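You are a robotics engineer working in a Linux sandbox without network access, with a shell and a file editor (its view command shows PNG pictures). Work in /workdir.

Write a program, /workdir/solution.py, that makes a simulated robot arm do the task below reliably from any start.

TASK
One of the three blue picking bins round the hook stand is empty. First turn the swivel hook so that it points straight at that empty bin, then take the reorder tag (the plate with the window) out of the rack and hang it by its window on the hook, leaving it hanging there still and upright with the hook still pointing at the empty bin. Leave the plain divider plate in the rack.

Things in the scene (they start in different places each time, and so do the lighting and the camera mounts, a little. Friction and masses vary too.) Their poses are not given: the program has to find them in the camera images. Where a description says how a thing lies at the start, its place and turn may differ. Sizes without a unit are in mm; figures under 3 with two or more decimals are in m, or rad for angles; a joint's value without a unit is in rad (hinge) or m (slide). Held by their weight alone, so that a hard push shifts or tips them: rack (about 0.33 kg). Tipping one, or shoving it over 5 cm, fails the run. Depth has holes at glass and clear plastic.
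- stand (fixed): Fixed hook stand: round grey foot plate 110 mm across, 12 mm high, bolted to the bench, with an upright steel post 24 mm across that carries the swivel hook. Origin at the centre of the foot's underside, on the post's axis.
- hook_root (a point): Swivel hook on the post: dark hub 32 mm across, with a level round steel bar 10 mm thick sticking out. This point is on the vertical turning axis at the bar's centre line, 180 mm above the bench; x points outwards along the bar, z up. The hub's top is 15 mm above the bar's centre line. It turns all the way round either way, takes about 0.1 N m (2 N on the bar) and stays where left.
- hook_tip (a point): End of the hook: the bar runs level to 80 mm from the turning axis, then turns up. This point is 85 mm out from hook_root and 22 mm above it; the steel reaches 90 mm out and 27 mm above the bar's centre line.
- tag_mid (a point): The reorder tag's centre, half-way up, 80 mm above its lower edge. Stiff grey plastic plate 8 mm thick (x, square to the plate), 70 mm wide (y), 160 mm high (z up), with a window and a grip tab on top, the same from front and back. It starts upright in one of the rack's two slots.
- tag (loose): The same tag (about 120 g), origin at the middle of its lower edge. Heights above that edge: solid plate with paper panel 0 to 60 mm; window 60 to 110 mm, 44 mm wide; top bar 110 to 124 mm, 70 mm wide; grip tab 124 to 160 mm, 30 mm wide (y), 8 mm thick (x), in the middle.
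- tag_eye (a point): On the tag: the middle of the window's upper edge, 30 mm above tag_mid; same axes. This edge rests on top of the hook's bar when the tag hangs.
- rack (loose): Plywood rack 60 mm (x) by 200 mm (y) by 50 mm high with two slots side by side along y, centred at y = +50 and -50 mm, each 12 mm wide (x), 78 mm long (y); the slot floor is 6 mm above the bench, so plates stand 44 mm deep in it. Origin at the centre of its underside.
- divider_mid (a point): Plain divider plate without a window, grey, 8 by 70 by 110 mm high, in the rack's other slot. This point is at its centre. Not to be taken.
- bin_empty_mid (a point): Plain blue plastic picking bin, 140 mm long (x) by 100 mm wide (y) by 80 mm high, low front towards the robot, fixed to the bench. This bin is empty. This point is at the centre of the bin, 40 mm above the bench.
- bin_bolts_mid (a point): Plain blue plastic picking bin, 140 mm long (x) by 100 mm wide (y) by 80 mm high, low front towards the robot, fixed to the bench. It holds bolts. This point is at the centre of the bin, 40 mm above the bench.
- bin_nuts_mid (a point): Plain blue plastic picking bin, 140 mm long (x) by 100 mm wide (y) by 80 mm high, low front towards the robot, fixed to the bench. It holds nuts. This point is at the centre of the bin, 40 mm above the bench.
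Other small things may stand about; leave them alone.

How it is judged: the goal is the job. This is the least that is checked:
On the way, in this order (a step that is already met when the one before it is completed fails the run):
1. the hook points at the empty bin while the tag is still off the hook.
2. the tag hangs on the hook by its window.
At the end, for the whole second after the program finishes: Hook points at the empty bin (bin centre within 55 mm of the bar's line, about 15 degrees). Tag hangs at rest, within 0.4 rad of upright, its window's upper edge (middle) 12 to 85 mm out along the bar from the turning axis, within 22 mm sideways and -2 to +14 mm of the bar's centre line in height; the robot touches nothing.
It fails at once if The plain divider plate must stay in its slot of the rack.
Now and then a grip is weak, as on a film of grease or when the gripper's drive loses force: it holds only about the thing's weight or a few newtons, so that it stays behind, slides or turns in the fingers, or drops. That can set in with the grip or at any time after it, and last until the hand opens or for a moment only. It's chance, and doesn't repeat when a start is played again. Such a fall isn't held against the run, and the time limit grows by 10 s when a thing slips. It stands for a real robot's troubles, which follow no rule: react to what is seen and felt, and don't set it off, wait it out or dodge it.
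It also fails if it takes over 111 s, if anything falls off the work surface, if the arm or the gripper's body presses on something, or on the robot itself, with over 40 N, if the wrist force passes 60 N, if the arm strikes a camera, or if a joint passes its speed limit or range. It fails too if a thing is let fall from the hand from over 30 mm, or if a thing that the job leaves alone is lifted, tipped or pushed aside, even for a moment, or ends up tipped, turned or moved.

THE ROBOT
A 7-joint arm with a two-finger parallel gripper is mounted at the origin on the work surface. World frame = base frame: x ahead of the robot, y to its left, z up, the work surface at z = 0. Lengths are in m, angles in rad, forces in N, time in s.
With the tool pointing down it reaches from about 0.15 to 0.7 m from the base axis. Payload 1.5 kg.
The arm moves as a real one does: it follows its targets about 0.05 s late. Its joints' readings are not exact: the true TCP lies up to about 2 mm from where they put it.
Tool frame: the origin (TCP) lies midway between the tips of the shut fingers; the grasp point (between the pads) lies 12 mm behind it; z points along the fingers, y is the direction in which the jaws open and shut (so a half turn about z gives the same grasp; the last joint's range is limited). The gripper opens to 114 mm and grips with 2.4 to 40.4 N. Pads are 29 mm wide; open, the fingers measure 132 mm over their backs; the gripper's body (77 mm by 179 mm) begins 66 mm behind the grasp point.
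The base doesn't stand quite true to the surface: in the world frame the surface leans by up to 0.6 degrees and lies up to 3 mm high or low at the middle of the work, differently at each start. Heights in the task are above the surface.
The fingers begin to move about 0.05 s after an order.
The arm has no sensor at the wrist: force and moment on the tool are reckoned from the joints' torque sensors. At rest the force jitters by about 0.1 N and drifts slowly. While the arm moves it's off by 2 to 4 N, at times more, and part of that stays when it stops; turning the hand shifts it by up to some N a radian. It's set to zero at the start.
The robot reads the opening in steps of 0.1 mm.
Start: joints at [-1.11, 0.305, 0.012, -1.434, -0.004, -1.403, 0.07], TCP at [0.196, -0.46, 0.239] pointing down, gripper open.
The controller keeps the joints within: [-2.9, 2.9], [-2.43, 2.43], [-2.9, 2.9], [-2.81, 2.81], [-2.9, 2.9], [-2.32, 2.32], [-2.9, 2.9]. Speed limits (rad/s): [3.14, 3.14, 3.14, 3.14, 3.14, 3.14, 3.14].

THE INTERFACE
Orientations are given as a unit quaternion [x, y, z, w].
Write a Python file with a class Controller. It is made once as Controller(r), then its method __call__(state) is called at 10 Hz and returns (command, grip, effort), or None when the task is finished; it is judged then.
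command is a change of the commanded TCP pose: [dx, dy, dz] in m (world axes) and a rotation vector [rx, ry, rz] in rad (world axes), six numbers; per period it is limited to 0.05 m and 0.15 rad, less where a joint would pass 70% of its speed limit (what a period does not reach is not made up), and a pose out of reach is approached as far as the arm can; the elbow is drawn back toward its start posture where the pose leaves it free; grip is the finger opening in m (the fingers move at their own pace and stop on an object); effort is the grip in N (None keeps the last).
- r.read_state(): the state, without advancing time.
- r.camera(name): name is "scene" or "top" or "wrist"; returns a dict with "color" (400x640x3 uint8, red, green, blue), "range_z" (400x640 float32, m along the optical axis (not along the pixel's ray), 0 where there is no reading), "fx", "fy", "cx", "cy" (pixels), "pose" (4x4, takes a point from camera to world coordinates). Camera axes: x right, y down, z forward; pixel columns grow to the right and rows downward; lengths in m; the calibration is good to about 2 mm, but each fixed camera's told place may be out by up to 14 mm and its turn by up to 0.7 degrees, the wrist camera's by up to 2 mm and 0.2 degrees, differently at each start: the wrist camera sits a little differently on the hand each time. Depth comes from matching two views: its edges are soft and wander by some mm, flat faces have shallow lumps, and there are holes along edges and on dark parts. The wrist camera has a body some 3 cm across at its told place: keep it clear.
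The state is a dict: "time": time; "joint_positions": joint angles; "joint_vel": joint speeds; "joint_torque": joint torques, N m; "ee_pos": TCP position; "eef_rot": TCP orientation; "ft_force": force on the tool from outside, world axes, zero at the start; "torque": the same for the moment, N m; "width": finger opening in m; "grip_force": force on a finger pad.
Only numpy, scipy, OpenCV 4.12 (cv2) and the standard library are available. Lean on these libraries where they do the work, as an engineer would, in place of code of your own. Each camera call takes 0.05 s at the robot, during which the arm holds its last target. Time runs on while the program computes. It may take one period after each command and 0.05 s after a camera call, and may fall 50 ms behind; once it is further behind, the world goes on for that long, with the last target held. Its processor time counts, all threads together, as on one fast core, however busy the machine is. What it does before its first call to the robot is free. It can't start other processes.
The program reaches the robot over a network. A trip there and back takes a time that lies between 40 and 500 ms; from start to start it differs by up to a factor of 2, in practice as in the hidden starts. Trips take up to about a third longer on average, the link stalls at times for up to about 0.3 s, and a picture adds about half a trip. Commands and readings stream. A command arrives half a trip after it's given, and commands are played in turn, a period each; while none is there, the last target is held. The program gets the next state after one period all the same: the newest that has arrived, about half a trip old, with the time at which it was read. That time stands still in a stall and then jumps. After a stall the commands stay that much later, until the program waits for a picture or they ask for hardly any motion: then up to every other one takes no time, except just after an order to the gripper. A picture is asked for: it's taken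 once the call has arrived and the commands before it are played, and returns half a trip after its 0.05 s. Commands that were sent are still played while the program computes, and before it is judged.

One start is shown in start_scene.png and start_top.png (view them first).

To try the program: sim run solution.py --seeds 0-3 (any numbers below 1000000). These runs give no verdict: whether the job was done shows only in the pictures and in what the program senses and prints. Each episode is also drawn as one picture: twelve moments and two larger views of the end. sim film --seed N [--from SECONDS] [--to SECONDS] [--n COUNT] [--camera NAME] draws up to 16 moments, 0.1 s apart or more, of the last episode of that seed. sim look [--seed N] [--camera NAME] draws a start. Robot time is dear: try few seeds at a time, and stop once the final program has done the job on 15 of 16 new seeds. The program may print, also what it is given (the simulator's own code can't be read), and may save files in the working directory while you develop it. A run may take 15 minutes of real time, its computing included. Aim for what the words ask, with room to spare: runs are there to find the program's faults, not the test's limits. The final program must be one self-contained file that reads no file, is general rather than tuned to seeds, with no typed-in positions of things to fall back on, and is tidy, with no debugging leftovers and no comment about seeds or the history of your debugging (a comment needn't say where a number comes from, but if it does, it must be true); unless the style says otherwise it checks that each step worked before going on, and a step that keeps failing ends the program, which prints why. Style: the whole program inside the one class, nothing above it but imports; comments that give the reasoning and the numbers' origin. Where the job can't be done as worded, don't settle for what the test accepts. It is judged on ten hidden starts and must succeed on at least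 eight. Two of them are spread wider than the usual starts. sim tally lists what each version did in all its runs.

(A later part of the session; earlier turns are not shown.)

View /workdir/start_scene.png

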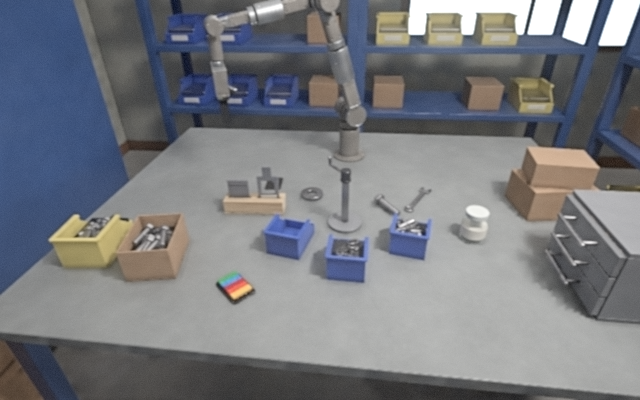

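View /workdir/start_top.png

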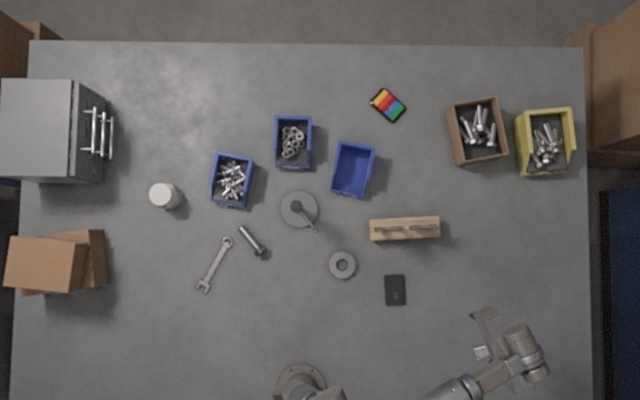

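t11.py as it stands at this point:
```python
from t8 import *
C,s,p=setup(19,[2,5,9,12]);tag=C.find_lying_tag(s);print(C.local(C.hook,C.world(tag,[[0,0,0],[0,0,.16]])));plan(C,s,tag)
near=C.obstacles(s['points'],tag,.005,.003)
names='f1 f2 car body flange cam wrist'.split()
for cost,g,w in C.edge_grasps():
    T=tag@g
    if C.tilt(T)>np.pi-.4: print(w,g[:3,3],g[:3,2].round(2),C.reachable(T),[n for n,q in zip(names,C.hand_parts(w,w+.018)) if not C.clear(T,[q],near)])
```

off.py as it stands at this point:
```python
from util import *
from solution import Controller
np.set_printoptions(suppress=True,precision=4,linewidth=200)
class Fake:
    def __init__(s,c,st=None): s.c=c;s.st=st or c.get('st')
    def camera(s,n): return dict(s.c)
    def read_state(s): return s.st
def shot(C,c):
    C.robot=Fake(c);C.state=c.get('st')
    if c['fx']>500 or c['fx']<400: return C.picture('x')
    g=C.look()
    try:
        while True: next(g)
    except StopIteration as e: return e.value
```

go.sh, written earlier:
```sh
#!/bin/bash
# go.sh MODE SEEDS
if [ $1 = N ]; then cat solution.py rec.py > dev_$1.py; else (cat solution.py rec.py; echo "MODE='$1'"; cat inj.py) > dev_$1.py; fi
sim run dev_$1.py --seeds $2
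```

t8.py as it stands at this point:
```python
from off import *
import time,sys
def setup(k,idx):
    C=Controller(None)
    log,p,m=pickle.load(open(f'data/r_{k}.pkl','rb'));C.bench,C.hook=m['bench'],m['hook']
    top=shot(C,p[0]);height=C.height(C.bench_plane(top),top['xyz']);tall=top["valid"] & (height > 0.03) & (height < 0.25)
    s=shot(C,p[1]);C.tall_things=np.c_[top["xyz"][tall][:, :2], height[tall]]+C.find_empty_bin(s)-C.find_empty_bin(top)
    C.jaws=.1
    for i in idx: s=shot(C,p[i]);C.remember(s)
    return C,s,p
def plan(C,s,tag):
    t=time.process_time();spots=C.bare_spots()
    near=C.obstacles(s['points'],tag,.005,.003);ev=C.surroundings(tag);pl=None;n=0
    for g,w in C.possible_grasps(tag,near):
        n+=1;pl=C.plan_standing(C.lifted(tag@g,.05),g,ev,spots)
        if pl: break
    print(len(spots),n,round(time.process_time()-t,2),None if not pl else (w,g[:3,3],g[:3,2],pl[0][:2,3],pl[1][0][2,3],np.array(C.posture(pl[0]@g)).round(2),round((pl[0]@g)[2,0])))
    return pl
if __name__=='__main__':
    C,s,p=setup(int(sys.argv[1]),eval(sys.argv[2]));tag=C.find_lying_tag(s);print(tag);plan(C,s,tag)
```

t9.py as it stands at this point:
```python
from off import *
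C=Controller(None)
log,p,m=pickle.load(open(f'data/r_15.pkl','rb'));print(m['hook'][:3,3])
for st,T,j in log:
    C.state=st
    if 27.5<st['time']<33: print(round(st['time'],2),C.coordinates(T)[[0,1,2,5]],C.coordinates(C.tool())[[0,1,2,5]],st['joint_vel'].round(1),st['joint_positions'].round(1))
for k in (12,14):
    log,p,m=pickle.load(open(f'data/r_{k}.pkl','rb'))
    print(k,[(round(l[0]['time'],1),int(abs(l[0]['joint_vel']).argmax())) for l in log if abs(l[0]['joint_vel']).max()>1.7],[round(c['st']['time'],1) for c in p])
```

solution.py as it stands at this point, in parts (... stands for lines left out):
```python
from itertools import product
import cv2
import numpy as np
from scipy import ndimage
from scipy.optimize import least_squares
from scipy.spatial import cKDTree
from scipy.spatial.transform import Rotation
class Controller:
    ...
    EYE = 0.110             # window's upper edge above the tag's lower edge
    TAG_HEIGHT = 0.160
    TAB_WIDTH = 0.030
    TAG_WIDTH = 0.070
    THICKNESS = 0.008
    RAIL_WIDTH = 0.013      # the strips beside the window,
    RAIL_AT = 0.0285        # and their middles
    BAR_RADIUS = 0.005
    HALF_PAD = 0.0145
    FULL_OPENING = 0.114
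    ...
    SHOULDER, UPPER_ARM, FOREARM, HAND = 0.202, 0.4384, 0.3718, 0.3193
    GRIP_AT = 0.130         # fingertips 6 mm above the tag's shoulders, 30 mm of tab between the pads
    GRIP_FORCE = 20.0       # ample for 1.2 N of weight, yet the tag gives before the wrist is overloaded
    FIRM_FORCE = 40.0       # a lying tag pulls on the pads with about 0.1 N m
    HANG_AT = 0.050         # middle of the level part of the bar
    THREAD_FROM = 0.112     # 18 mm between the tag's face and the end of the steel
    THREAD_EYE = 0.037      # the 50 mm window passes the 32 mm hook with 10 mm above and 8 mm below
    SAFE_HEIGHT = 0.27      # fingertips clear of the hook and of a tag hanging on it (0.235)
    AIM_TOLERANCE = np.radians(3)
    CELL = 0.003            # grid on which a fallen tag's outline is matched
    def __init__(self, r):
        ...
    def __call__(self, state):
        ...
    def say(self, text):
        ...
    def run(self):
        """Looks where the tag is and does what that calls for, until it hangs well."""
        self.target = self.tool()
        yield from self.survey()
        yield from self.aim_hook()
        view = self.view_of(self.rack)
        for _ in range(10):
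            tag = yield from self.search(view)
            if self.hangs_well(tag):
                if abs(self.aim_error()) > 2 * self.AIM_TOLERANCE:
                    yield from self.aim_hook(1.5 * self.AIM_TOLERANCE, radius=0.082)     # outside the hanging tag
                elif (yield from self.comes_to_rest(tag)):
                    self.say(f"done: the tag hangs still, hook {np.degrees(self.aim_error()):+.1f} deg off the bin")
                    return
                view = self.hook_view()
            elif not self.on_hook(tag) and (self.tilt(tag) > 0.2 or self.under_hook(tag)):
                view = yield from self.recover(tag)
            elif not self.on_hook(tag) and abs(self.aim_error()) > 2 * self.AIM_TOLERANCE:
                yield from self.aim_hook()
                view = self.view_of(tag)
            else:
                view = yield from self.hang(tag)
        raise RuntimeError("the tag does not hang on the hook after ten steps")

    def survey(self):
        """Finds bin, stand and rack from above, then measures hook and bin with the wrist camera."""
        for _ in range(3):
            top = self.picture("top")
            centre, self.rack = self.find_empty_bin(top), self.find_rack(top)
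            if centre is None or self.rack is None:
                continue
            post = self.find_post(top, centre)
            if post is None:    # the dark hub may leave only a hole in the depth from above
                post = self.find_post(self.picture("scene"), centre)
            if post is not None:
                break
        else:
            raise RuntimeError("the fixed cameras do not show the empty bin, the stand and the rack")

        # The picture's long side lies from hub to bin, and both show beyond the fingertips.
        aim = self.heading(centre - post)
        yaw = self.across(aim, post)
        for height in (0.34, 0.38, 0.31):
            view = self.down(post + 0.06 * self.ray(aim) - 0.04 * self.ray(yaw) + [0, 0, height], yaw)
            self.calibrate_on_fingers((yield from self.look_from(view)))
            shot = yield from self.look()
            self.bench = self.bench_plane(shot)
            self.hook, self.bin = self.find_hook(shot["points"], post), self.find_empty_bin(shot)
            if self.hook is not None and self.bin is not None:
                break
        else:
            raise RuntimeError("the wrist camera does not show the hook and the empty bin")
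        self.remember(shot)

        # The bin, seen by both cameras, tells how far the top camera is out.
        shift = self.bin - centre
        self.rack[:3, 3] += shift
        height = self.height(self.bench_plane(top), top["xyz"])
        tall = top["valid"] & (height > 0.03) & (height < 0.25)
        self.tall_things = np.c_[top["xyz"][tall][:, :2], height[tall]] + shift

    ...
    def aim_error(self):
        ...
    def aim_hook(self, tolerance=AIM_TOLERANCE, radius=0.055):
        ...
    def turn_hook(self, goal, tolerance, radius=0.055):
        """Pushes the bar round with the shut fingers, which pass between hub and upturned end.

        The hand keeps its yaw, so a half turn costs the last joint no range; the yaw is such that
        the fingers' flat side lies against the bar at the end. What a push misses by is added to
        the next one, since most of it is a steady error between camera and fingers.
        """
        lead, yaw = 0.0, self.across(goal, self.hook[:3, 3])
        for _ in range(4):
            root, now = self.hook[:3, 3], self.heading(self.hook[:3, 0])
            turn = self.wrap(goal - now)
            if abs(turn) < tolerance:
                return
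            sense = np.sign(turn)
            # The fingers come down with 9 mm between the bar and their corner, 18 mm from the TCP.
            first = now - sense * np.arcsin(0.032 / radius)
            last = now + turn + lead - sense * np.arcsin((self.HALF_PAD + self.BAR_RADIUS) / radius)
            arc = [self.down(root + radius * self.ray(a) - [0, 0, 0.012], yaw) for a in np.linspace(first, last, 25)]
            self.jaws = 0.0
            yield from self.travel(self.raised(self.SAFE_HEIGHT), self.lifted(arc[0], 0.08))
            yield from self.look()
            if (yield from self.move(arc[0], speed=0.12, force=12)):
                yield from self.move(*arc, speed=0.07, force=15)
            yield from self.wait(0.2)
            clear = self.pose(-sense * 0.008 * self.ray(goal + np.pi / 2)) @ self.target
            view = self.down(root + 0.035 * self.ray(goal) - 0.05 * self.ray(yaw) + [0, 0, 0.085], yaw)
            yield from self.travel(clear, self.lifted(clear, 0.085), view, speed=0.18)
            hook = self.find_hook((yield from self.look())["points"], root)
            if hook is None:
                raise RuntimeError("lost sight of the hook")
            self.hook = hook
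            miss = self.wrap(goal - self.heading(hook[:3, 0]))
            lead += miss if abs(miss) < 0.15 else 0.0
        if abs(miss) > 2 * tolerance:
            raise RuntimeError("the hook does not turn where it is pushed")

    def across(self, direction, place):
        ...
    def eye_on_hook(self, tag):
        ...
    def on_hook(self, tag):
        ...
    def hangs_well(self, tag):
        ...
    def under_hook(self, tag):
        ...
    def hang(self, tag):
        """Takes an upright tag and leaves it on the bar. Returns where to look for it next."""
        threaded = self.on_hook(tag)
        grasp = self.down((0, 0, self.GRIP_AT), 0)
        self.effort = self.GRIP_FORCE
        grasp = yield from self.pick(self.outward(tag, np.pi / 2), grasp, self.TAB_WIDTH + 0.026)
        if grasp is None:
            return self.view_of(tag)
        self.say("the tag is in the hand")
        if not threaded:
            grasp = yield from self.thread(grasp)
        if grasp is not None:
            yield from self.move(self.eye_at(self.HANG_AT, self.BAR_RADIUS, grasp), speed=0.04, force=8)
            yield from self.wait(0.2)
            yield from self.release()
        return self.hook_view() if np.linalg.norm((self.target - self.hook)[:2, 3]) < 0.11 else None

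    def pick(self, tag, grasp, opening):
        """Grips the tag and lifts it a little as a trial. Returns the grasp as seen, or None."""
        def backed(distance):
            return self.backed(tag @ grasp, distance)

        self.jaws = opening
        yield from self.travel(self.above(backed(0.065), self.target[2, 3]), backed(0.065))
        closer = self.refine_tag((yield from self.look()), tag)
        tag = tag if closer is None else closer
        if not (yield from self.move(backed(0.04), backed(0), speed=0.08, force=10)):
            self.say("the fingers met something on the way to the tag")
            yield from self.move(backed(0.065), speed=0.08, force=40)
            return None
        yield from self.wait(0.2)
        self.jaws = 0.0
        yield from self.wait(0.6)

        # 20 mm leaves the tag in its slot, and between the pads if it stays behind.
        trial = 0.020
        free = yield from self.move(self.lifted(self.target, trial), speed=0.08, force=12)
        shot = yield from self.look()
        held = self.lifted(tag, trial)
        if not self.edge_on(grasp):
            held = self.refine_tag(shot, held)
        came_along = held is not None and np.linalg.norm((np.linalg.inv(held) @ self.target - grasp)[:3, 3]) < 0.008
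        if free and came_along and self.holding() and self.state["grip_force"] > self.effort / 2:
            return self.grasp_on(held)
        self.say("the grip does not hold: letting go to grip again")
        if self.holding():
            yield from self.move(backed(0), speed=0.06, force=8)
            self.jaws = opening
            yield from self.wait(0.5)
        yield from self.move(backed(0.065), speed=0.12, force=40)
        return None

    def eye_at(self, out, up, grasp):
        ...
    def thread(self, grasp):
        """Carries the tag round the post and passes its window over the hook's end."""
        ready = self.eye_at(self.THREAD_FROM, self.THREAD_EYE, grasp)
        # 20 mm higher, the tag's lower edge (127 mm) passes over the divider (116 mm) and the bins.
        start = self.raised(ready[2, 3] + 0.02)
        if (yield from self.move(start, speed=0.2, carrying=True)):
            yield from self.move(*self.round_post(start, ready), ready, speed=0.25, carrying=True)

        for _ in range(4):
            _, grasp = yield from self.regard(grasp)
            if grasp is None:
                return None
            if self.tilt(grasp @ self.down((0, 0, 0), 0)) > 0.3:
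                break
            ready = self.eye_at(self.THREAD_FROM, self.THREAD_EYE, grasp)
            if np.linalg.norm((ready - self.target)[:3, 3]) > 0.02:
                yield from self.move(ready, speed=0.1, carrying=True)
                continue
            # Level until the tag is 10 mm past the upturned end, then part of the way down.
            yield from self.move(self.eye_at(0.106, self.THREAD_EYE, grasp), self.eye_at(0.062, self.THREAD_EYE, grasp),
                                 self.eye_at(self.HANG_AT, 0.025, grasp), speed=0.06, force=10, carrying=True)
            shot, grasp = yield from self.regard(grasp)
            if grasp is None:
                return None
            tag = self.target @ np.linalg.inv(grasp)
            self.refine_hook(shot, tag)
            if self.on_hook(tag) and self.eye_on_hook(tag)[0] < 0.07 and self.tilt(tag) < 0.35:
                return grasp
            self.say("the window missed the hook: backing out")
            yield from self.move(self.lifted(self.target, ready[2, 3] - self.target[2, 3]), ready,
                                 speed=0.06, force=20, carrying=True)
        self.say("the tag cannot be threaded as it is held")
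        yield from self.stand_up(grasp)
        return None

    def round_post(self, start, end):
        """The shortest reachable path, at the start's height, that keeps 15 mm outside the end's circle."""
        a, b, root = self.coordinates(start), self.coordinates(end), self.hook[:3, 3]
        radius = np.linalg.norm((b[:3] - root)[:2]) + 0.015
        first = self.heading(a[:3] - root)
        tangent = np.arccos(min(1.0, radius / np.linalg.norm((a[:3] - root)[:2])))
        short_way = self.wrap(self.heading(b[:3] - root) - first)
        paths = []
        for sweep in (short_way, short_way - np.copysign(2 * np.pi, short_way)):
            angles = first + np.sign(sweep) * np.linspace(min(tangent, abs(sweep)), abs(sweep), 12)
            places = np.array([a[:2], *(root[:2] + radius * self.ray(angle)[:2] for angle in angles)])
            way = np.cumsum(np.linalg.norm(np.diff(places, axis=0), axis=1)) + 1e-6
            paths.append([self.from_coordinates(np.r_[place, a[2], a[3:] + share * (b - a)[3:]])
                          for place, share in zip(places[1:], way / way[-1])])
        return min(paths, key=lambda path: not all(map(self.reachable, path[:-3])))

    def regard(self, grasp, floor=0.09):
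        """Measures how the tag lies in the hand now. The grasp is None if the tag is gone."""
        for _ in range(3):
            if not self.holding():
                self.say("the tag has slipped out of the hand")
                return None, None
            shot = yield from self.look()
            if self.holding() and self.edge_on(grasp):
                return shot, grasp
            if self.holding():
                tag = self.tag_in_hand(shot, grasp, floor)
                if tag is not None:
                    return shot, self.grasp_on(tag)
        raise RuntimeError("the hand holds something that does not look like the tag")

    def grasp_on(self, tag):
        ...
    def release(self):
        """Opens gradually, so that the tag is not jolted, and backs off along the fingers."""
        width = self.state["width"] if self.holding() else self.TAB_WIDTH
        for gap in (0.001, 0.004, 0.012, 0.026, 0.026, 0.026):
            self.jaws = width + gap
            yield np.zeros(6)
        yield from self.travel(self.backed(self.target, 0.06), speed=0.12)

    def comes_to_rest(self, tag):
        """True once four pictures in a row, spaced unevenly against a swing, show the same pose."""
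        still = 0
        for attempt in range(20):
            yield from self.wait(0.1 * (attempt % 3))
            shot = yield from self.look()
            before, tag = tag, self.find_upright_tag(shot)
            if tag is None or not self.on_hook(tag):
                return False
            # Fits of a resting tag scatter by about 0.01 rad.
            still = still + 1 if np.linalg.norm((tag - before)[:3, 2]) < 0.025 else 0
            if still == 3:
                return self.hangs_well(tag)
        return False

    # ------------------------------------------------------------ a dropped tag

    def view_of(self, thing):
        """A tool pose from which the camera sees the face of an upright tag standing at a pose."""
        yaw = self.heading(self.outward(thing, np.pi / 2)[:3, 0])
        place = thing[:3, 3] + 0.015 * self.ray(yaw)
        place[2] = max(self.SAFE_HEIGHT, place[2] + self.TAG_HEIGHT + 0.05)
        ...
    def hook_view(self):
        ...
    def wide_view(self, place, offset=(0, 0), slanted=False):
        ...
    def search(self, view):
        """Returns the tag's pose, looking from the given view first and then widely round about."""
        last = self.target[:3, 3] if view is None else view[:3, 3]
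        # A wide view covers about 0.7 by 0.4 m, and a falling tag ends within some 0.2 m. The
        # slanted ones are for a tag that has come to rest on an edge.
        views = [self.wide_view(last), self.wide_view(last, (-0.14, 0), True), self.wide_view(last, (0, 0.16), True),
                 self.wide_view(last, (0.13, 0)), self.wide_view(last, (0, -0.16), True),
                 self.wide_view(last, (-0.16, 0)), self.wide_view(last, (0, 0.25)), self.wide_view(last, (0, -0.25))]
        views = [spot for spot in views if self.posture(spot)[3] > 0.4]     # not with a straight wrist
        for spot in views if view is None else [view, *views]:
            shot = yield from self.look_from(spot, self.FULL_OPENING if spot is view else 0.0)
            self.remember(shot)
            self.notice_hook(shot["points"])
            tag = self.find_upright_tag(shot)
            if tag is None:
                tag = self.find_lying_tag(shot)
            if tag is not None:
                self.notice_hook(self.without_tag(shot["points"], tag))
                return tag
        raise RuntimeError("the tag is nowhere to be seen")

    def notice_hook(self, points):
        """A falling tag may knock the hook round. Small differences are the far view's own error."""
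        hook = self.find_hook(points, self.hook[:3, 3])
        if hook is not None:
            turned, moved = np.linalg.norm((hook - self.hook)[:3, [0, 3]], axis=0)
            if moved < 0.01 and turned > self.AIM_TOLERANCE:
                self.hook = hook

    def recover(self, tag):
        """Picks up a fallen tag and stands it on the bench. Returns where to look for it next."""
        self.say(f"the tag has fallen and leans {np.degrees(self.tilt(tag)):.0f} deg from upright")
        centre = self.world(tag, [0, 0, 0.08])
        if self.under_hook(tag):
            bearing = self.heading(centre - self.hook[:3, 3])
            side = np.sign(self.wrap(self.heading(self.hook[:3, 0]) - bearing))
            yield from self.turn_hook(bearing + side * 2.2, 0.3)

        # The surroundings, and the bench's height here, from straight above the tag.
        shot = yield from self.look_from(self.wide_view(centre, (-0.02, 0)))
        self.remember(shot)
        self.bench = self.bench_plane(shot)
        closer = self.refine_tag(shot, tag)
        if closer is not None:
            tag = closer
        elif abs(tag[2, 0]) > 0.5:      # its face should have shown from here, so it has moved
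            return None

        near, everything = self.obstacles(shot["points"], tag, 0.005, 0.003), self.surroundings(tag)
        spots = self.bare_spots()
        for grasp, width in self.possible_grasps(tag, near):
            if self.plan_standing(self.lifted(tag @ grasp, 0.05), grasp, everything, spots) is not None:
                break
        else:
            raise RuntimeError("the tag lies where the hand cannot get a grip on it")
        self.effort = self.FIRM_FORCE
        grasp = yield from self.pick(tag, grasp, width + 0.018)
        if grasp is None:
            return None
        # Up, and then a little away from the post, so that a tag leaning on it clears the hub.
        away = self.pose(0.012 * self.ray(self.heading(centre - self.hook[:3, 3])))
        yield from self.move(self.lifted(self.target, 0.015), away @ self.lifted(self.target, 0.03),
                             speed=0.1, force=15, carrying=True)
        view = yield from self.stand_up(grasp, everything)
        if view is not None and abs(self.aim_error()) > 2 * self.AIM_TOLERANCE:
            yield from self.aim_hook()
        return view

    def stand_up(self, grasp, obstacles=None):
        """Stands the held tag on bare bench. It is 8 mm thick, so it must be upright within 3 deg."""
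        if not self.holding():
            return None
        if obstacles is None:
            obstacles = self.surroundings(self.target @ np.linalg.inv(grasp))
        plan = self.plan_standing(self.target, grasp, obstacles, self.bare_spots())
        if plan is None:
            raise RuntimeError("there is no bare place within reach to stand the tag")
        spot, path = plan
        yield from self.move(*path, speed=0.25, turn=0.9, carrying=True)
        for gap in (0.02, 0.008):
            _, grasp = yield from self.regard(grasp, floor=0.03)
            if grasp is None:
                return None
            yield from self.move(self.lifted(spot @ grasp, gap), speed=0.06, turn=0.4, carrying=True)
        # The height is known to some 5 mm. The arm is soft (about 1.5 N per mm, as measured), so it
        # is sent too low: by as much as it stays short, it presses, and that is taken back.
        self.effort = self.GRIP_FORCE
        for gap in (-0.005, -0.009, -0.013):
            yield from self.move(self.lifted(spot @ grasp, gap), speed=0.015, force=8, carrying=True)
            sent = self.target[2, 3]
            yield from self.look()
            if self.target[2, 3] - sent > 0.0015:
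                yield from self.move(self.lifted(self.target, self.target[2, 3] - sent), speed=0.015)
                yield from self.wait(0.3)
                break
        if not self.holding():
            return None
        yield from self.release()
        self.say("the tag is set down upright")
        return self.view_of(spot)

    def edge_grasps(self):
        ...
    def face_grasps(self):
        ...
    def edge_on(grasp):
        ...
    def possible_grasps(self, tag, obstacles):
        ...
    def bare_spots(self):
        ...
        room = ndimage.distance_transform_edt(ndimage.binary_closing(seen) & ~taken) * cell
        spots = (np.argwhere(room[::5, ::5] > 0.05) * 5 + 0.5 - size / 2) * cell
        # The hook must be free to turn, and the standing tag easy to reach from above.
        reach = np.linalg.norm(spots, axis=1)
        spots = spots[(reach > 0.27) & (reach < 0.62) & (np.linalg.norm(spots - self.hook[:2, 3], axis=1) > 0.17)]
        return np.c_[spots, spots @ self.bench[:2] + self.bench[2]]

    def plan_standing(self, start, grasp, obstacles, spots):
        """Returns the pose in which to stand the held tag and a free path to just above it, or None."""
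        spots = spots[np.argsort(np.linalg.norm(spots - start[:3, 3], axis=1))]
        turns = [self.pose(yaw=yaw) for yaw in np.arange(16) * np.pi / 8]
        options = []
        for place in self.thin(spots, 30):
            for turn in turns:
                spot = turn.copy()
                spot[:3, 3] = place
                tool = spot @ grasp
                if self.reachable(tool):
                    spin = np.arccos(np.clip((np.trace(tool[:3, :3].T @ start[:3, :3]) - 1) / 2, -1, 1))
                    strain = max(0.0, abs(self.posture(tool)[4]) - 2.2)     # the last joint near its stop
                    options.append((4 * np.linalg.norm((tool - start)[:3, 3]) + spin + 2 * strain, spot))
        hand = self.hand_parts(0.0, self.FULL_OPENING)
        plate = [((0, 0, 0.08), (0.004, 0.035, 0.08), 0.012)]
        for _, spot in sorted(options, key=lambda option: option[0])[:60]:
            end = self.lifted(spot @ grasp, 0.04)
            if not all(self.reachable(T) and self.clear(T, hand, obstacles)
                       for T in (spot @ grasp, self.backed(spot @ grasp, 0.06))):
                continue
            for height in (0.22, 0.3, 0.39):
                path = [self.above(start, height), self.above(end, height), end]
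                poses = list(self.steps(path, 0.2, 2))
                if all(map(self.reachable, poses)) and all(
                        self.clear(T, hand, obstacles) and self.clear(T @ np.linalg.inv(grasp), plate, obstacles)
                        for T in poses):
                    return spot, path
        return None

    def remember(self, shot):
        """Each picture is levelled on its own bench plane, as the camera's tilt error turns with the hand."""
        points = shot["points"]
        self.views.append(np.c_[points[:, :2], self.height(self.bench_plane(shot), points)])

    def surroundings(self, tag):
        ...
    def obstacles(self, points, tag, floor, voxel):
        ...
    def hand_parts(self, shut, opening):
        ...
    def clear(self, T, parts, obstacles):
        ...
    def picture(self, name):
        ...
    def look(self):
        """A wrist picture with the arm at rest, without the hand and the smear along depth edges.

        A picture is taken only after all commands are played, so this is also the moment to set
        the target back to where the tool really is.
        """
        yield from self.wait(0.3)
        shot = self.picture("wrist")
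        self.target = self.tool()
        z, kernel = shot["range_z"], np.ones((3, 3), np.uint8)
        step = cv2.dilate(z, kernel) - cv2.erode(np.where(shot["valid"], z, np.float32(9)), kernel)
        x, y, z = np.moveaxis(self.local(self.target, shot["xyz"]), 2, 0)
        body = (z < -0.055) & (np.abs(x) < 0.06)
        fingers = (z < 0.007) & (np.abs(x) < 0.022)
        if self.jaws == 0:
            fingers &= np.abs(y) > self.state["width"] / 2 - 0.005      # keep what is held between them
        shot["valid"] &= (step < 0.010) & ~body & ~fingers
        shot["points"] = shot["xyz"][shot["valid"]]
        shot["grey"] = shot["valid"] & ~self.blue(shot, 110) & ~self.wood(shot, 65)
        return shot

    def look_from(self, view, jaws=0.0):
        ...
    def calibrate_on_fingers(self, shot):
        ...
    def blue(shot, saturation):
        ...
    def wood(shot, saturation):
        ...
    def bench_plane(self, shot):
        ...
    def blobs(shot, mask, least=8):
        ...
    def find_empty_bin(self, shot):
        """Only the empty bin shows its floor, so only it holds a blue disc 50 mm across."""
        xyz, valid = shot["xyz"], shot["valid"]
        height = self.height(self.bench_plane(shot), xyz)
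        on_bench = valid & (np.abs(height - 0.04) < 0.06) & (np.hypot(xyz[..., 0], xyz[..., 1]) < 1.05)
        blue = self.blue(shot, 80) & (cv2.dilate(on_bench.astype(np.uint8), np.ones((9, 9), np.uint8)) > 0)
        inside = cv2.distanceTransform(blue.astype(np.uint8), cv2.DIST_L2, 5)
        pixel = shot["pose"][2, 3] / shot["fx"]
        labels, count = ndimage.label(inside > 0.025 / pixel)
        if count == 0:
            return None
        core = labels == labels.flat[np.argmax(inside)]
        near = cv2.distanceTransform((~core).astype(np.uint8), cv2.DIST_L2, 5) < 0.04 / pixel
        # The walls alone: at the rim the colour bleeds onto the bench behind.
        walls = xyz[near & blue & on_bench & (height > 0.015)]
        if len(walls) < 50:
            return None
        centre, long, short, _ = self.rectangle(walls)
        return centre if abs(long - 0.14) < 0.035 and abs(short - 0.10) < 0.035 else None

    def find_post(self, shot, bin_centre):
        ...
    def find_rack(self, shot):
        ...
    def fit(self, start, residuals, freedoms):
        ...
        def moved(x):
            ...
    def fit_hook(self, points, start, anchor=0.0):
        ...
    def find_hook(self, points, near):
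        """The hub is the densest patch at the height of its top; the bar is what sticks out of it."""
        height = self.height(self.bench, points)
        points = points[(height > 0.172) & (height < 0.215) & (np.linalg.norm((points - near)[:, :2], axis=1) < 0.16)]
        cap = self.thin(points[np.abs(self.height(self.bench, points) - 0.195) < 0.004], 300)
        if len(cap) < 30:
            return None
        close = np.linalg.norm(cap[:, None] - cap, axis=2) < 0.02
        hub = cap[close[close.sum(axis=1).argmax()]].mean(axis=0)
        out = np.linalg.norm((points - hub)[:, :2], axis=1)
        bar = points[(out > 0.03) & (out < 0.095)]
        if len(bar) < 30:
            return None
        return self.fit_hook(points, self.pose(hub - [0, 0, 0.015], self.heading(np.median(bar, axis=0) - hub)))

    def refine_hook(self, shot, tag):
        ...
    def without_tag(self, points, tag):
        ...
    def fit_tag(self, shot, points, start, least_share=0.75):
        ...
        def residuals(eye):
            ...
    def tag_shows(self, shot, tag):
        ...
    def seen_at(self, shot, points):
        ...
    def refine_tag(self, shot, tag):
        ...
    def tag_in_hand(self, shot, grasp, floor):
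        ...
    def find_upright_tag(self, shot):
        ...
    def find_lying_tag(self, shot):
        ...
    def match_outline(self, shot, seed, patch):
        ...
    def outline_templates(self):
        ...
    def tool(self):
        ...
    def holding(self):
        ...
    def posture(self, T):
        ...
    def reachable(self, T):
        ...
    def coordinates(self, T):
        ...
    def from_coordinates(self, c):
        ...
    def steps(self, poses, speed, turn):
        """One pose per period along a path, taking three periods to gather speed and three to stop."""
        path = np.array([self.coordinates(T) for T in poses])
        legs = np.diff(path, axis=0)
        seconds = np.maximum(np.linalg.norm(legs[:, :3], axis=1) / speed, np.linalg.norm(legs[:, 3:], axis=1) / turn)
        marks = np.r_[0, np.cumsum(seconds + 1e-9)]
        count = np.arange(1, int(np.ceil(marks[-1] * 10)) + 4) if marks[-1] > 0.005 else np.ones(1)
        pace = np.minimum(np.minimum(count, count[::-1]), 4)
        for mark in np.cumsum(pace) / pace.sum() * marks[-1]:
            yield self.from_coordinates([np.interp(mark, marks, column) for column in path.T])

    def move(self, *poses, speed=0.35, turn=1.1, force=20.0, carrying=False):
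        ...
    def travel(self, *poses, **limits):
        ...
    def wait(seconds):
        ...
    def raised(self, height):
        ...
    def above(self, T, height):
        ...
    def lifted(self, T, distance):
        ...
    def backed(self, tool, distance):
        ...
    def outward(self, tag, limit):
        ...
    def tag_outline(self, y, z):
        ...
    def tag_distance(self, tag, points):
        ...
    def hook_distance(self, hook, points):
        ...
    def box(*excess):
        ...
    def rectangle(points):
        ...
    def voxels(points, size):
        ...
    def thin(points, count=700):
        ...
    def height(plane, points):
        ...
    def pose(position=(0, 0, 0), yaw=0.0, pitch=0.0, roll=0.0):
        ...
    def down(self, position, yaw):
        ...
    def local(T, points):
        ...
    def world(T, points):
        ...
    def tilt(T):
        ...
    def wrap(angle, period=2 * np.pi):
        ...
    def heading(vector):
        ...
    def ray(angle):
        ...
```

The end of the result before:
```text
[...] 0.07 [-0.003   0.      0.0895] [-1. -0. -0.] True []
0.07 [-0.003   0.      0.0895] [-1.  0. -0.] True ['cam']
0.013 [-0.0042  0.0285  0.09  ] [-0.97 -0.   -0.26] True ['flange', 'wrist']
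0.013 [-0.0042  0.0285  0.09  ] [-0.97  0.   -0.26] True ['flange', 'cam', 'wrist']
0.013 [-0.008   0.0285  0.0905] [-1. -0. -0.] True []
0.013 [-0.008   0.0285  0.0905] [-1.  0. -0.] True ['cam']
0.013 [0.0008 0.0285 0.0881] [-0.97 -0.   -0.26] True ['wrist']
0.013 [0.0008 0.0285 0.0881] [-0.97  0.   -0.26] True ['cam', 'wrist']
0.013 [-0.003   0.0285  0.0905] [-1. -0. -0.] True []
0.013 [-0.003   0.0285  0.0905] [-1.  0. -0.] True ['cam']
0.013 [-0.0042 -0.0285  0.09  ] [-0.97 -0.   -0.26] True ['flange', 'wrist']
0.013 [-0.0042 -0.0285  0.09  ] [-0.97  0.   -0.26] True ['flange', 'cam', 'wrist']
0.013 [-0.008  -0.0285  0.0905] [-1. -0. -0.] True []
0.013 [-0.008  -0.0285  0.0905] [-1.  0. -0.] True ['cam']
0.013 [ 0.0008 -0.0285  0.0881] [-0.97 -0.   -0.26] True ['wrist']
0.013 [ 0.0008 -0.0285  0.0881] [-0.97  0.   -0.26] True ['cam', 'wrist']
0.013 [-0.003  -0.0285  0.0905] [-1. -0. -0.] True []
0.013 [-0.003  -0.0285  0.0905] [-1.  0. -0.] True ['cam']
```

```bash
cd /workdir; python3 - <<'E'
exec(open('ed.py').read())
between('''    def plan_standing''','''    def remember''','''    def plan_standing(self, start, grasp, obstacles):
        """Returns the pose in which to stand the held tag and a free path to just above it, or None."""
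        spots = self.bare_spots()
        turns = [self.pose(yaw=yaw) for yaw in np.arange(24) * np.pi / 12]
        hand = self.hand_parts(0.0, self.TAG_WIDTH + 0.026)
        plate = [((0, 0, 0.08), (0.004, 0.035, 0.08), 0.012)]
        options = []
        for place, turn in product(self.thin(spots, 40), turns):
            spot = turn.copy()
            spot[:3, 3] = place
            tool = spot @ grasp
            if self.reachable(tool):
                spin = np.arccos(np.clip((np.trace(tool[:3, :3].T @ start[:3, :3]) - 1) / 2, -1, 1))
                strain = max(0.0, abs(self.posture(tool)[4]) - 2.2)     # the last joint near its stop
                options.append((4 * np.linalg.norm((tool - start)[:3, 3]) + spin + 2 * strain, spot))
        for _, spot in sorted(options, key=lambda option: option[0]):
            tool = spot @ grasp
            if not all(self.reachable(T) and self.clear(T, hand, obstacles) for T in (tool, self.backed(tool, 0.06))):
                continue
            # The climb from the start is not checked here: it begins among the things the tag lay by.
            for height in (0.22, 0.3, 0.39):
                path = [self.above(start, height), self.above(tool, height), self.lifted(tool, 0.04)]
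                if all(self.reachable(T) and self.clear(T, hand, obstacles)
                       and self.clear(T @ np.linalg.inv(grasp), plate, obstacles) for T in self.steps(path, 0.2, 2)):
                    return spot, path
        return None

''')
rep('''        spots = self.bare_spots()
        for grasp, width in self.possible_grasps(tag, near):
            if self.plan_standing(self.lifted(tag @ grasp, 0.05), grasp, everything, spots) is not None:
''','''        for grasp, width in self.possible_grasps(tag, near):
            if self.plan_standing(tag @ grasp, grasp, everything) is not None:
''')
rep("grasp, obstacles, self.bare_spots())","grasp, obstacles)")
save()
E
sed -i 's/C.plan_standing(C.lifted(tag@g,.05),g,ev,spots)/C.plan_standing(tag@g,g,ev)/' t8.py
cat > t11.py <<'E'
from t8 import *
for k,idx,last in ((19,[2,5,9,12],0),(18,[2,5,9,10,13],1),(20,[2,5,8,11],1),(11,[2,7,11,14],0),(14,[2,7,12,15],0)):
    C,s,p=setup(k,idx);tag=C.find_lying_tag(s);pl=plan(C,s,tag)
    if last:
        ev=C.surroundings(tag);s=shot(C,p[-1]);C.jaws=0
        for g,w in [(g,w) for c,g,w in C.edge_grasps()]:
            if np.linalg.norm((tag@g-C.lifted(C.target,-.02))[:3])<.08 and np.linalg.norm((tag@g-C.lifted(C.target,-.02))[:3,3])<.005: break
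        t=time.process_time();print(w,C.plan_standing(C.target,g,ev) is not None,time.process_time()-t)
E
OMP_NUM_THREADS=1 python3 t11.py
```

```text
26 6 2.6 None
38 1 0.51 (0.013, array([ 0.0043, -0.0285,  0.0756]), array([-0.866, -0.   , -0.5  ]), array([0.453, 0.273]), np.float64(0.30000000000000004), array([0.03, 2.25, 1.64, 0.98, 0.41]), -1)
0.013 True 0.1740660329999999
38 2 1.02 (0.013, array([-0.008 , -0.0285,  0.0905]), array([-1.,  0., -0.]), array([0.453, 0.273]), np.float64(0.22), array([ 1.11,  1.54, -1.29,  1.73,  2.64]), 1)
0.013 True 0.23671492900000146
35 1 0.45 (0.013, array([-0.0042, -0.0285,  0.09  ]), array([-0.9659, -0.    , -0.2588]), array([0.483, 0.303]), np.float64(0.3), array([0.04, 2.18, 1.81, 1.25, 0.23]), -1)
60 1 0.4 (0.03, array([-0.003 ,  0.    ,  0.1435]), array([-1.,  0., -0.]), array([0.393, 0.363]), np.float64(0.3), array([ 1.29,  1.43, -1.17,  1.88,  2.52]), 1)
```

```bash
cd /workdir; python3 - <<'E'
exec(open('ed.py').read())
between('''        for _ in range(10):
            tag = yield from self.search(view)''','''    def survey''','''        for _ in range(10):
            tag = yield from self.search(view)
            aimed = abs(self.aim_error()) < 2 * self.AIM_TOLERANCE
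            if self.on_hook(tag):
                tag, view = (yield from self.at_rest(tag)), self.hook_view()
                if tag is None:
                    continue
                if not self.hangs_well(tag):
                    view = yield from self.hang(tag)
                elif not aimed:
                    yield from self.aim_hook(1.5 * self.AIM_TOLERANCE, radius=0.082)    # outside the tag
                    view = self.hook_view()
                else:
                    self.say(f"done: the tag hangs still, hook {np.degrees(self.aim_error()):+.1f} deg off the bin")
                    return
            elif self.tilt(tag) > 0.2 or self.under_hook(tag):
                view = yield from self.recover(tag)
            elif not aimed:
                yield from self.aim_hook()
                view = self.view_of(tag)
            else:
                view = yield from self.hang(tag)
        raise RuntimeError("the tag does not hang on the hook after ten steps")

''')
between('''    def comes_to_rest''','''    # ------------------------------------------------------------ a dropped''','''    def at_rest(self, tag):
        """The hanging tag's pose once it stays the same over three more pictures, or None."""
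        still = 0
        for attempt in range(15):
            yield from self.wait(0.1 * (attempt % 3))       # uneven, so as not to keep step with a swing
            shot = yield from self.look()
            before, tag = tag, self.find_upright_tag(shot)
            if tag is None or not self.on_hook(tag):
                break
            # Fits of a resting tag scatter by about 0.01 rad.
            still = still + 1 if np.linalg.norm((tag - before)[:3, 2]) < 0.025 else 0
            if still == 3:
                return tag
        return None

''')
between('''            centre, self.rack = self.find_empty_bin(top)''','''        else:
            raise RuntimeError("the fixed''','''            centre = self.find_empty_bin(top)
            if centre is None:
                continue
            post, self.rack = self.find_post(top, centre), self.find_rack(top)
            if post is None or self.rack is None:       # the dark hub, say, may leave only a hole in the depth
                scene = self.picture("scene")
                post = self.find_post(scene, centre) if post is None else post
                self.rack = self.find_rack(scene) if self.rack is None else self.rack
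            if post is not None and self.rack is not None:
                break
''')
rep('''            if self.hook is not None and self.bin is not None:
''','''            if self.hook is not None and self.bin is not None and np.linalg.norm(self.bin - centre) < 0.06:
''')
rep('''        if not threaded:
            grasp = yield from self.thread(grasp)
''','''        if threaded:
            yield from self.move(self.eye_at(self.HANG_AT, 0.025, grasp), speed=0.05, turn=0.4, force=10)
        else:
            grasp = yield from self.thread(grasp)
''')
rep('''            yield from self.move(backed(0), speed=0.06, force=8)
''','''            risen = trial if held is None else np.clip((held - tag)[2, 3], 0, trial)
            yield from self.move(self.lifted(self.target, -risen), speed=0.04, force=8)
''')
between('''        ready = self.eye_at(self.THREAD_FROM, self.THREAD_EYE, grasp)
        # 20 mm higher''','''            # Level until''','''        ready = self.eye_at(self.THREAD_FROM, self.THREAD_EYE, grasp)
        for _ in range(4):
            yield from self.carry(ready)
            _, grasp = yield from self.regard(grasp)
            if grasp is None:
                return None
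            if self.tilt(grasp) < np.pi - 0.3:      # swung too far between the pads
                break
            ready = self.eye_at(self.THREAD_FROM, self.THREAD_EYE, grasp)
            if np.linalg.norm((ready - self.target)[:3, 3]) > 0.02:
                continue
''')
rep('''            yield from self.move(self.eye_at(0.106, self.THREAD_EYE, grasp), self.eye_at(0.062, self.THREAD_EYE, grasp),
                                 self.eye_at(self.HANG_AT, 0.025, grasp), speed=0.06, force=10, carrying=True)
''','''            path = [(0.106, self.THREAD_EYE), (0.062, self.THREAD_EYE), (self.HANG_AT, 0.025)]
            yield from self.move(*(self.eye_at(*eye, grasp) for eye in path), speed=0.06, force=10, carrying=True)
''')
rep('''    def round_post''','''    def carry(self, goal):
        """Takes the held tag to a pose in front of the hook."""
        if np.linalg.norm((goal - self.target)[:2, 3]) < 0.04:
            yield from self.move(goal, speed=0.1, carrying=True)
            return
        # 20 mm higher, the tag's lower edge (127 mm) passes over the divider (116 mm) and the bins.
        start = self.raised(goal[2, 3] + 0.02)
        if (yield from self.move(start, speed=0.2, carrying=True)):
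            yield from self.move(*self.round_post(start, goal), goal, speed=0.25, carrying=True)

    def round_post''')
rep('''        last = self.target[:3, 3] if view is None else view[:3, 3]
''','''        last = (self.tool() if view is None else view)[:3, 3]
        by_hook = np.linalg.norm((last - self.hook[:3, 3])[:2]) < 0.25
''')
rep('''            self.notice_hook(shot["points"])
''','''            if by_hook:
                self.notice_hook(shot["points"])
''')
rep('''                self.notice_hook(self.without_tag(shot["points"], tag))
''','''                if by_hook:
                    self.notice_hook(self.without_tag(shot["points"], tag))
''')
rep('''                self.hook = hook

    def recover''','''                self.hook[:3, :3] = hook[:3, :3]

    def recover''')
rep('''        if len(bar) < 30:
''','''        if len(bar) < 30 or np.sum(np.abs(out - 0.08) < 0.015) < 10:
''')
rep('''        if not self.holding():
            return None
        yield from self.release()
''','''        if not self.holding():
            return None
        if np.linalg.norm((self.target - spot @ grasp)[:3, 3]) > 0.018:
            raise RuntimeError("something is in the way of setting the tag down")
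        yield from self.release()
''')
between('''        legs = np.diff(path, axis=0)''','''        marks = ''','''        legs, joints = np.diff(path, axis=0), np.diff([self.posture(T) for T in poses], axis=0)
        seconds = np.max([np.linalg.norm(legs[:, :3], axis=1) / speed, np.linalg.norm(legs[:, 3:], axis=1) / turn,
                          np.abs(joints).max(axis=1) / (1.2 * turn)], axis=0)
''')
rep("self.blue(shot, 80)","self.blue(shot, 65)")
save()
E
rm pics/look_*; for s in $(seq 200 223); do sim look --seed $s --camera top; done > looks.txt; python3 - <<'E'
import cv2,numpy as np
from scipy import ndimage
ims=[]
for l in open('/workdir/looks.txt'):
    im=cv2.imread(l.split()[-1]);ims.append(im[80:340,100:500]);hsv=cv2.cvtColor(im[60:340,110:480],cv2.COLOR_BGR2HSV);o=[]
    for S in (50,65,80,110):
        d=cv2.distanceTransform(cv2.inRange(hsv,(100,S,15),(130,255,255)),2,5)*3
        v,u=np.unravel_index(d.argmax(),d.shape);a=d.max();cv2.circle(d,(int(u),int(v)),32,0,-1);o.append((int(a),int(d.max())))
    print(o)
cv2.imwrite('/workdir/m.png',np.vstack([np.hstack(ims[i:i+4]) for i in range(0,24,4)]))
E
```

View /workdir/m.png

```text
[(65, 19), (63, 15), (60, 12), (54, 8)]
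[(60, 17), (58, 15), (56, 14), (36, 9)]
[(63, 18), (60, 18), (58, 15), (51, 9)]
[(66, 21), (64, 19), (63, 15), (57, 12)]
[(60, 18), (59, 16), (55, 15), (34, 13)]
[(57, 15), (56, 12), (54, 12), (25, 15)]
[(60, 18), (57, 17), (55, 14), (49, 6)]
[(60, 18), (58, 15), (57, 14), (33, 15)]
[(63, 22), (60, 19), (58, 17), (51, 8)]
[(60, 15), (57, 14), (51, 12), (6, 6)]
[(60, 17), (58, 15), (55, 12), (25, 18)]
[(61, 21), (59, 17), (57, 15), (51, 9)]
[(60, 14), (57, 12), (50, 10), (6, 4)]
[(57, 15), (56, 12), (53, 9), (6, 4)]
[(60, 17), (57, 15), (51, 13), (6, 6)]
[(59, 14), (58, 12), (56, 9), (48, 6)]
[(61, 16), (59, 15), (57, 12), (49, 6)]
[(62, 22), (60, 21), (58, 19), (52, 15)]
[(60, 17), (57, 15), (55, 12), (24, 15)]
[(61, 19), (58, 18), (47, 15), (9, 6)]
[(58, 16), (56, 14), (54, 12), (30, 6)]
[(59, 14), (57, 12), (53, 10), (6, 6)]
[(60, 13), (58, 12), (43, 12), (8, 6)]
[(63, 17), (59, 15), (31, 12), (19, 6)]
```

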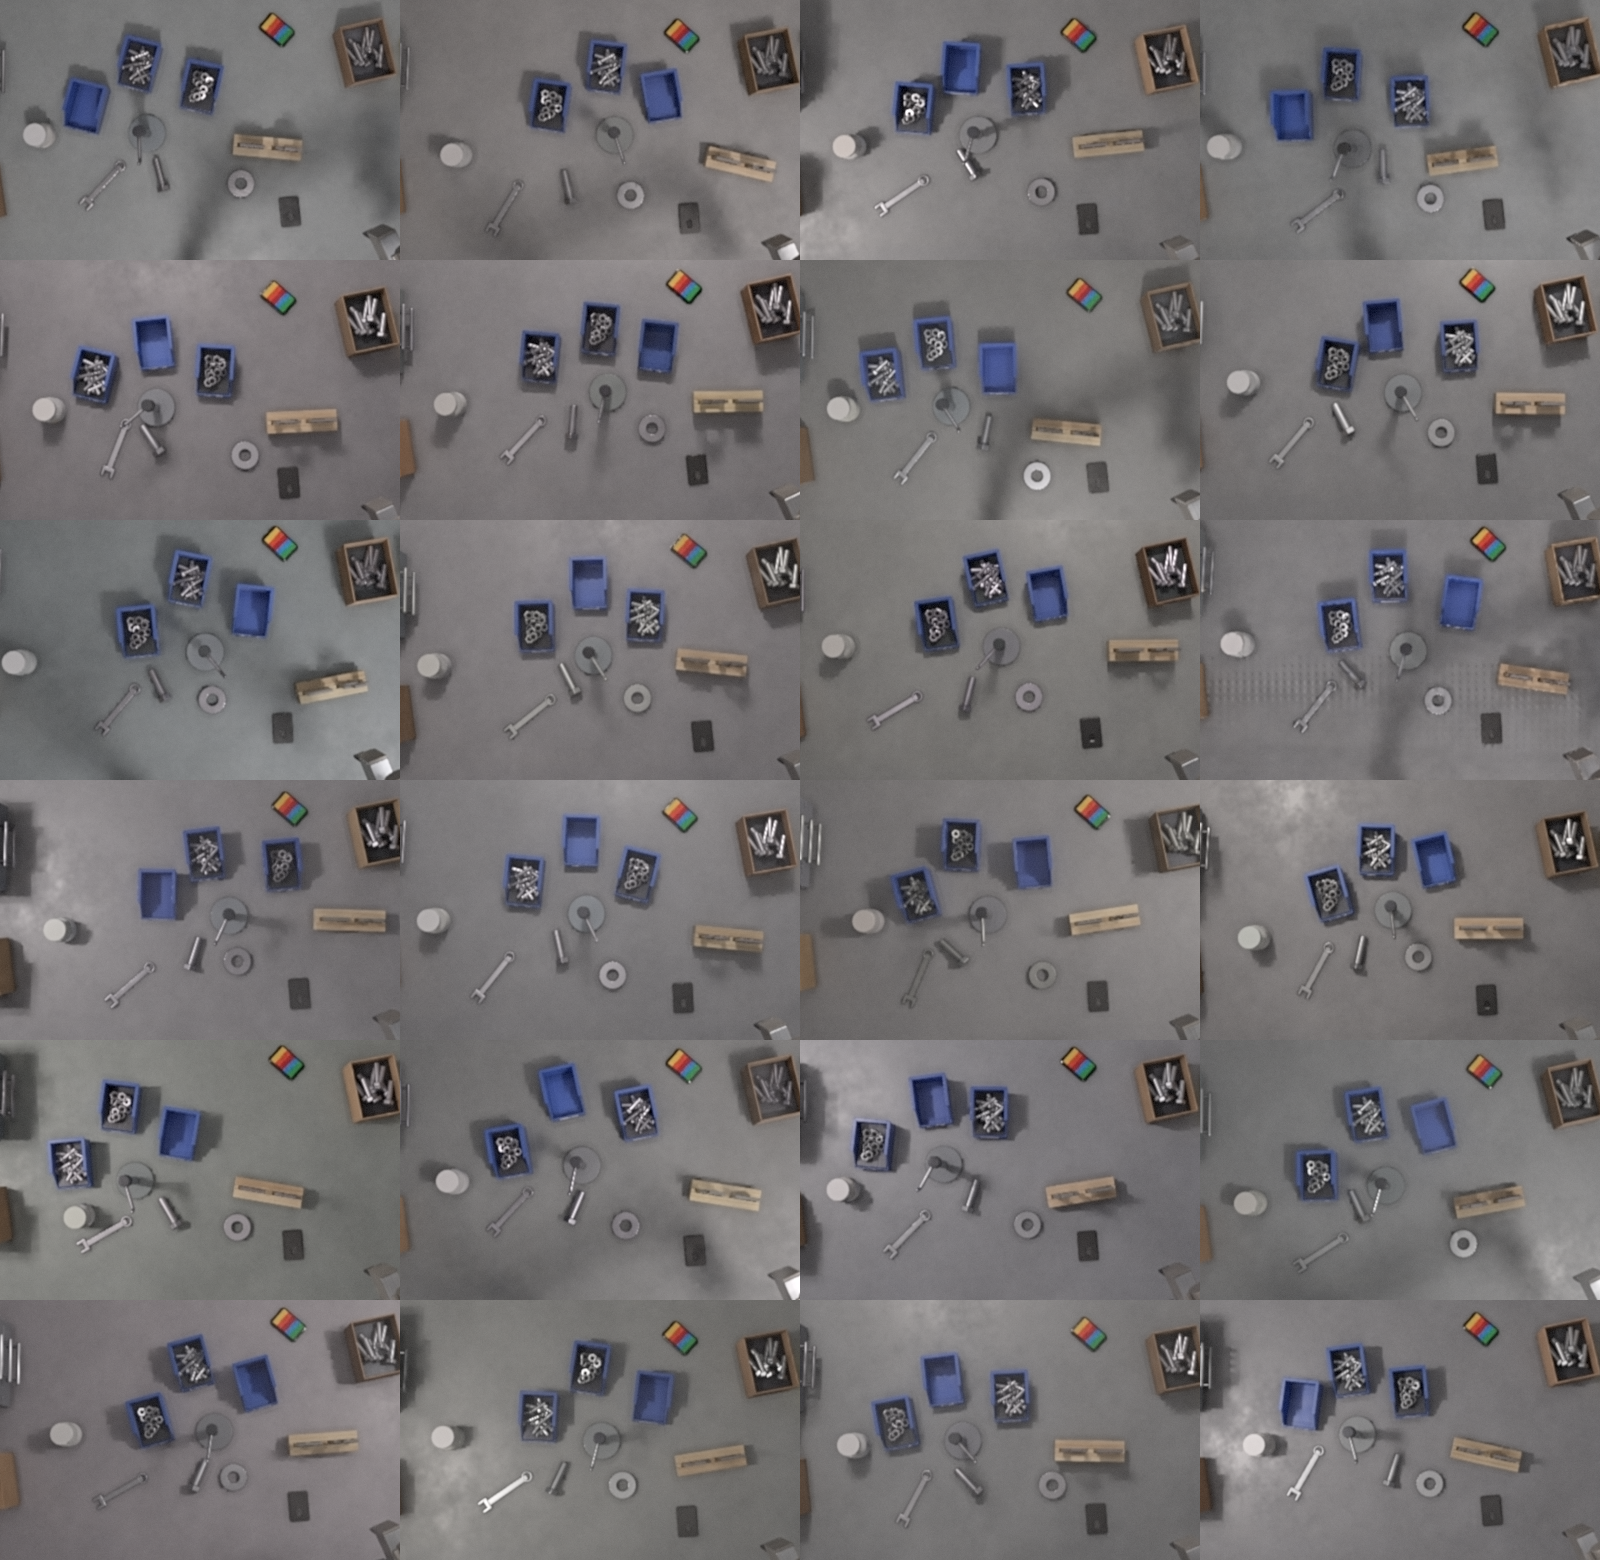

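```bash
cd /workdir; python3 - <<'E'
exec(open('ed.py').read())
rep("self.blue(shot, 65)","self.blue(shot, 55)")
rep("< 0.04 / pixel","< 0.033 / pixel")
rep("self.blue(shot, 110)","self.blue(shot, 95)")
save()
import cv2,numpy as np
o=[]
for l in open('/workdir/looks.txt'):
    im=cv2.imread(l.split()[-1]);hsv=cv2.cvtColor(im[190:300,310:500],cv2.COLOR_BGR2HSV)
    n,lab,st,_=cv2.connectedComponentsWithStats(cv2.inRange(hsv,(5,30,40),(30,255,255)));i=1+st[1:,4].argmax()
    r=cv2.minAreaRect(np.argwhere(lab==i).astype(np.float32));o.append((int(max(r[1])*2.93),int(min(r[1])*2.93),*np.median(hsv[lab==i],0).astype(int).tolist()[:2]))
print(o)
E
OMP_NUM_THREADS=1 python3 - <<'E'
from off import *
for k in range(22):
    C=Controller(None)
    log,p,m=pickle.load(open(f'data/r_{k}.pkl','rb'))
    s0=shot(C,p[0]);b=C.find_empty_bin(s0);post=C.find_post(s0,b);r=C.find_rack(s0);s=shot(C,p[1]);C.bench=C.bench_plane(s);h=C.find_hook(s['points'],post);bb=C.find_empty_bin(s)
    print(k,(bb-b)[:2],(h[:3,3]-post)[:2],h[:2,3],np.degrees(C.heading(bb-h[:3,3])).round(1),np.degrees(C.heading(b-post)).round(1),r[:2,3])
E
./go.sh C 11; ./go.sh B2 15; ./go.sh C 18-19
```

```text
[(207, 71, 15, 53), (216, 75, 14, 56), (215, 72, 16, 56), (211, 70, 15, 57), (219, 77, 14, 62), (213, 76, 17, 61), (211, 73, 16, 55), (213, 73, 14, 59), (212, 70, 17, 53), (216, 75, 14, 58), (213, 73, 15, 62), (216, 74, 13, 63), (218, 72, 15, 57), (210, 71, 16, 56), (215, 71, 16, 55), (213, 73, 15, 59), (214, 72, 15, 60), (215, 72, 17, 50), (210, 72, 13, 57), (211, 71, 15, 53), (210, 70, 15, 53), (216, 72, 16, 61), (213, 73, 15, 54), (212, 70, 15, 58)]
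0 [-0.0191 -0.0049] [-0.0159 -0.0017] [0.499  0.1487] 61.1 60.7 [ 0.4738 -0.2071]
1 [ 0.0081 -0.0311] [ 0.0109 -0.0156] [0.4814 0.1808] 20.7 24.4 [ 0.4033 -0.2345]
2 [-0.0068 -0.0017] [-0.0012  0.0046] [0.4882 0.1563] -46.6 -44.2 [ 0.3971 -0.2373]
3 [ 0.0004 -0.0073] [0.0083 0.0022] [0.5201 0.1787] -51.5 -47.9 [ 0.4252 -0.1722]
4 [-0.0048  0.0054] [-0.0018  0.0151] [0.5194 0.0534] -45.5 -42.9 [ 0.5001 -0.3027]
5 [-0.0131 -0.0034] [ 0.0005 -0.0003] [0.5151 0.0645] 65.7 62.6 [ 0.4495 -0.3755]
6 [-0.0125  0.0069] [-0.0051  0.0107] [0.52   0.0336] -45.9 -43.5 [ 0.4983 -0.3618]
7 [-0.0038 -0.0044] [-0.      0.0021] [0.503  0.1141] 60.7 60.6 [ 0.4146 -0.1747]
8 [-0.016  -0.0066] [-0.0135  0.0026] [0.5163 0.0764] 17.3 19.3 [ 0.4573 -0.2351]
9 [ 0.0106 -0.0064] [0.0123 0.0009] [0.5114 0.1046] -3.5 -1.6 [ 0.4905 -0.2526]
10 [-0.0068 -0.002 ] [-0.0016  0.0034] [0.4878 0.1551] -46.3 -44.2 [ 0.3971 -0.2373]
11 [ 0.0105 -0.0062] [0.0125 0.001 ] [0.5117 0.1048] -3.5 -1.6 [ 0.4905 -0.2526]
12 [-0.0217 -0.0099] [-0.0179 -0.0085] [0.5339 0.0784] 6.9 7.1 [ 0.5128 -0.3176]
13 [ 0.0105 -0.0062] [0.0125 0.001 ] [0.5117 0.1048] -3.5 -1.6 [ 0.4905 -0.2526]
seed 11: ran (90.87 s, 1.38 s of it while the program computed)
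  peaks (forces smoothed over 0.04 s; joint_speed as a share of its limit): {'wrist_N': 10.61, 'joint_speed': 0.59}
  printed:
     11.9 s  the hook points at the empty bin, -1.5 deg off
     20.0 s  the tag is in the hand
     22.3 s  INJECT
     24.0 s  the tag has slipped out of the hand
     25.8 s  the tag has fallen and leans 90 deg from upright
     58.2 s  the tag is set down upright
     69.5 s  the hook points at the empty bin, -1.1 deg off
     77.3 s  the tag is in the hand
     89.4 s  done: the tag hangs still, hook -0.6 deg off the bin
    saved 22
seed 11 drawn, picture: /workdir/pics/film_26_11.png
1 run
seed 15: ran (84.11 s, 1.27 s of it while the program computed)
  peaks (forces smoothed over 0.04 s; joint_speed as a share of its limit): {'wrist_N': 6.22, 'joint_speed': 0.51}
  printed:
     11.5 s  the hook points at the empty bin, -1.5 deg off
     18.9 s  the tag is in the hand
     21.1 s  INJECT
     22.1 s  the tag has slipped out of the hand
     24.4 s  the tag has fallen and leans 90 deg from upright
     55.0 s  the tag is set down upright
     63.5 s  the hook points at the empty bin, -0.7 deg off
     70.3 s  the tag is in the hand
     82.7 s  done: the tag hangs still, hook -1.5 deg off the bin
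    saved 23
seed 15 drawn, picture: /workdir/pics/film_27_15.png
1 run
seed 18: ran (79.04 s, 1.24 s of it while the program computed)
  peaks (forces smoothed over 0.04 s; joint_speed as a share of its limit): {'wrist_N': 7.6, 'joint_speed': 0.46}
  printed:
     11.3 s  the hook points at the empty bin, +0.8 deg off
     18.9 s  the tag is in the hand
     21.8 s  INJECT
     23.2 s  the tag has slipped out of the hand
     24.8 s  the tag has fallen and leans 90 deg from upright
     50.3 s  the tag is set down upright
     59.0 s  the hook points at the empty bin, +0.0 deg off
     65.8 s  the tag is in the hand
     77.6 s  done: the tag hangs still, hook -0.6 deg off the bin
    saved 24
seed 19: ran (95.96 s, 2.34 s of it while the program computed)
  peaks (forces smoothed over 0.04 s; joint_speed as a share of its limit): {'wrist_N': 11.9, 'joint_speed': 0.46}
  printed:
     11.4 s  the hook points at the empty bin, -0.7 deg off
     18.7 s  the tag is in the hand
     21.1 s  INJECT
     22.6 s  the tag has slipped out of the hand
     24.9 s  the tag has fallen and leans 90 deg from upright
     40.1 s  the grip does not hold: letting go to grip again
     46.3 s  the tag has fallen and leans 90 deg from upright
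     66.7 s  the tag is set down upright
     75.2 s  the hook points at the empty bin, +0.2 deg off
     82.0 s  the tag is in the hand
     94.5 s  done: the tag hangs still, hook +0.7 deg off the bin
    saved 25
seed 18 drawn, picture: /workdir/pics/film_29_18.png
seed 19 drawn, picture: /workdir/pics/film_29_19.png
2 run
Traceback (most recent call last):
  File "<stdin>", line 5, in <module>
  File "/workdir/solution.py", line 754, in find_post
    if long < 0.14 and 0.17 < top < 0.23 and np.linalg.norm(centre - bin_centre) < 0.33:
                                                            ~~~~~~~^~~~~~~~~~~~
TypeError: unsupported operand type(s) for -: 'float' and 'NoneType'
```

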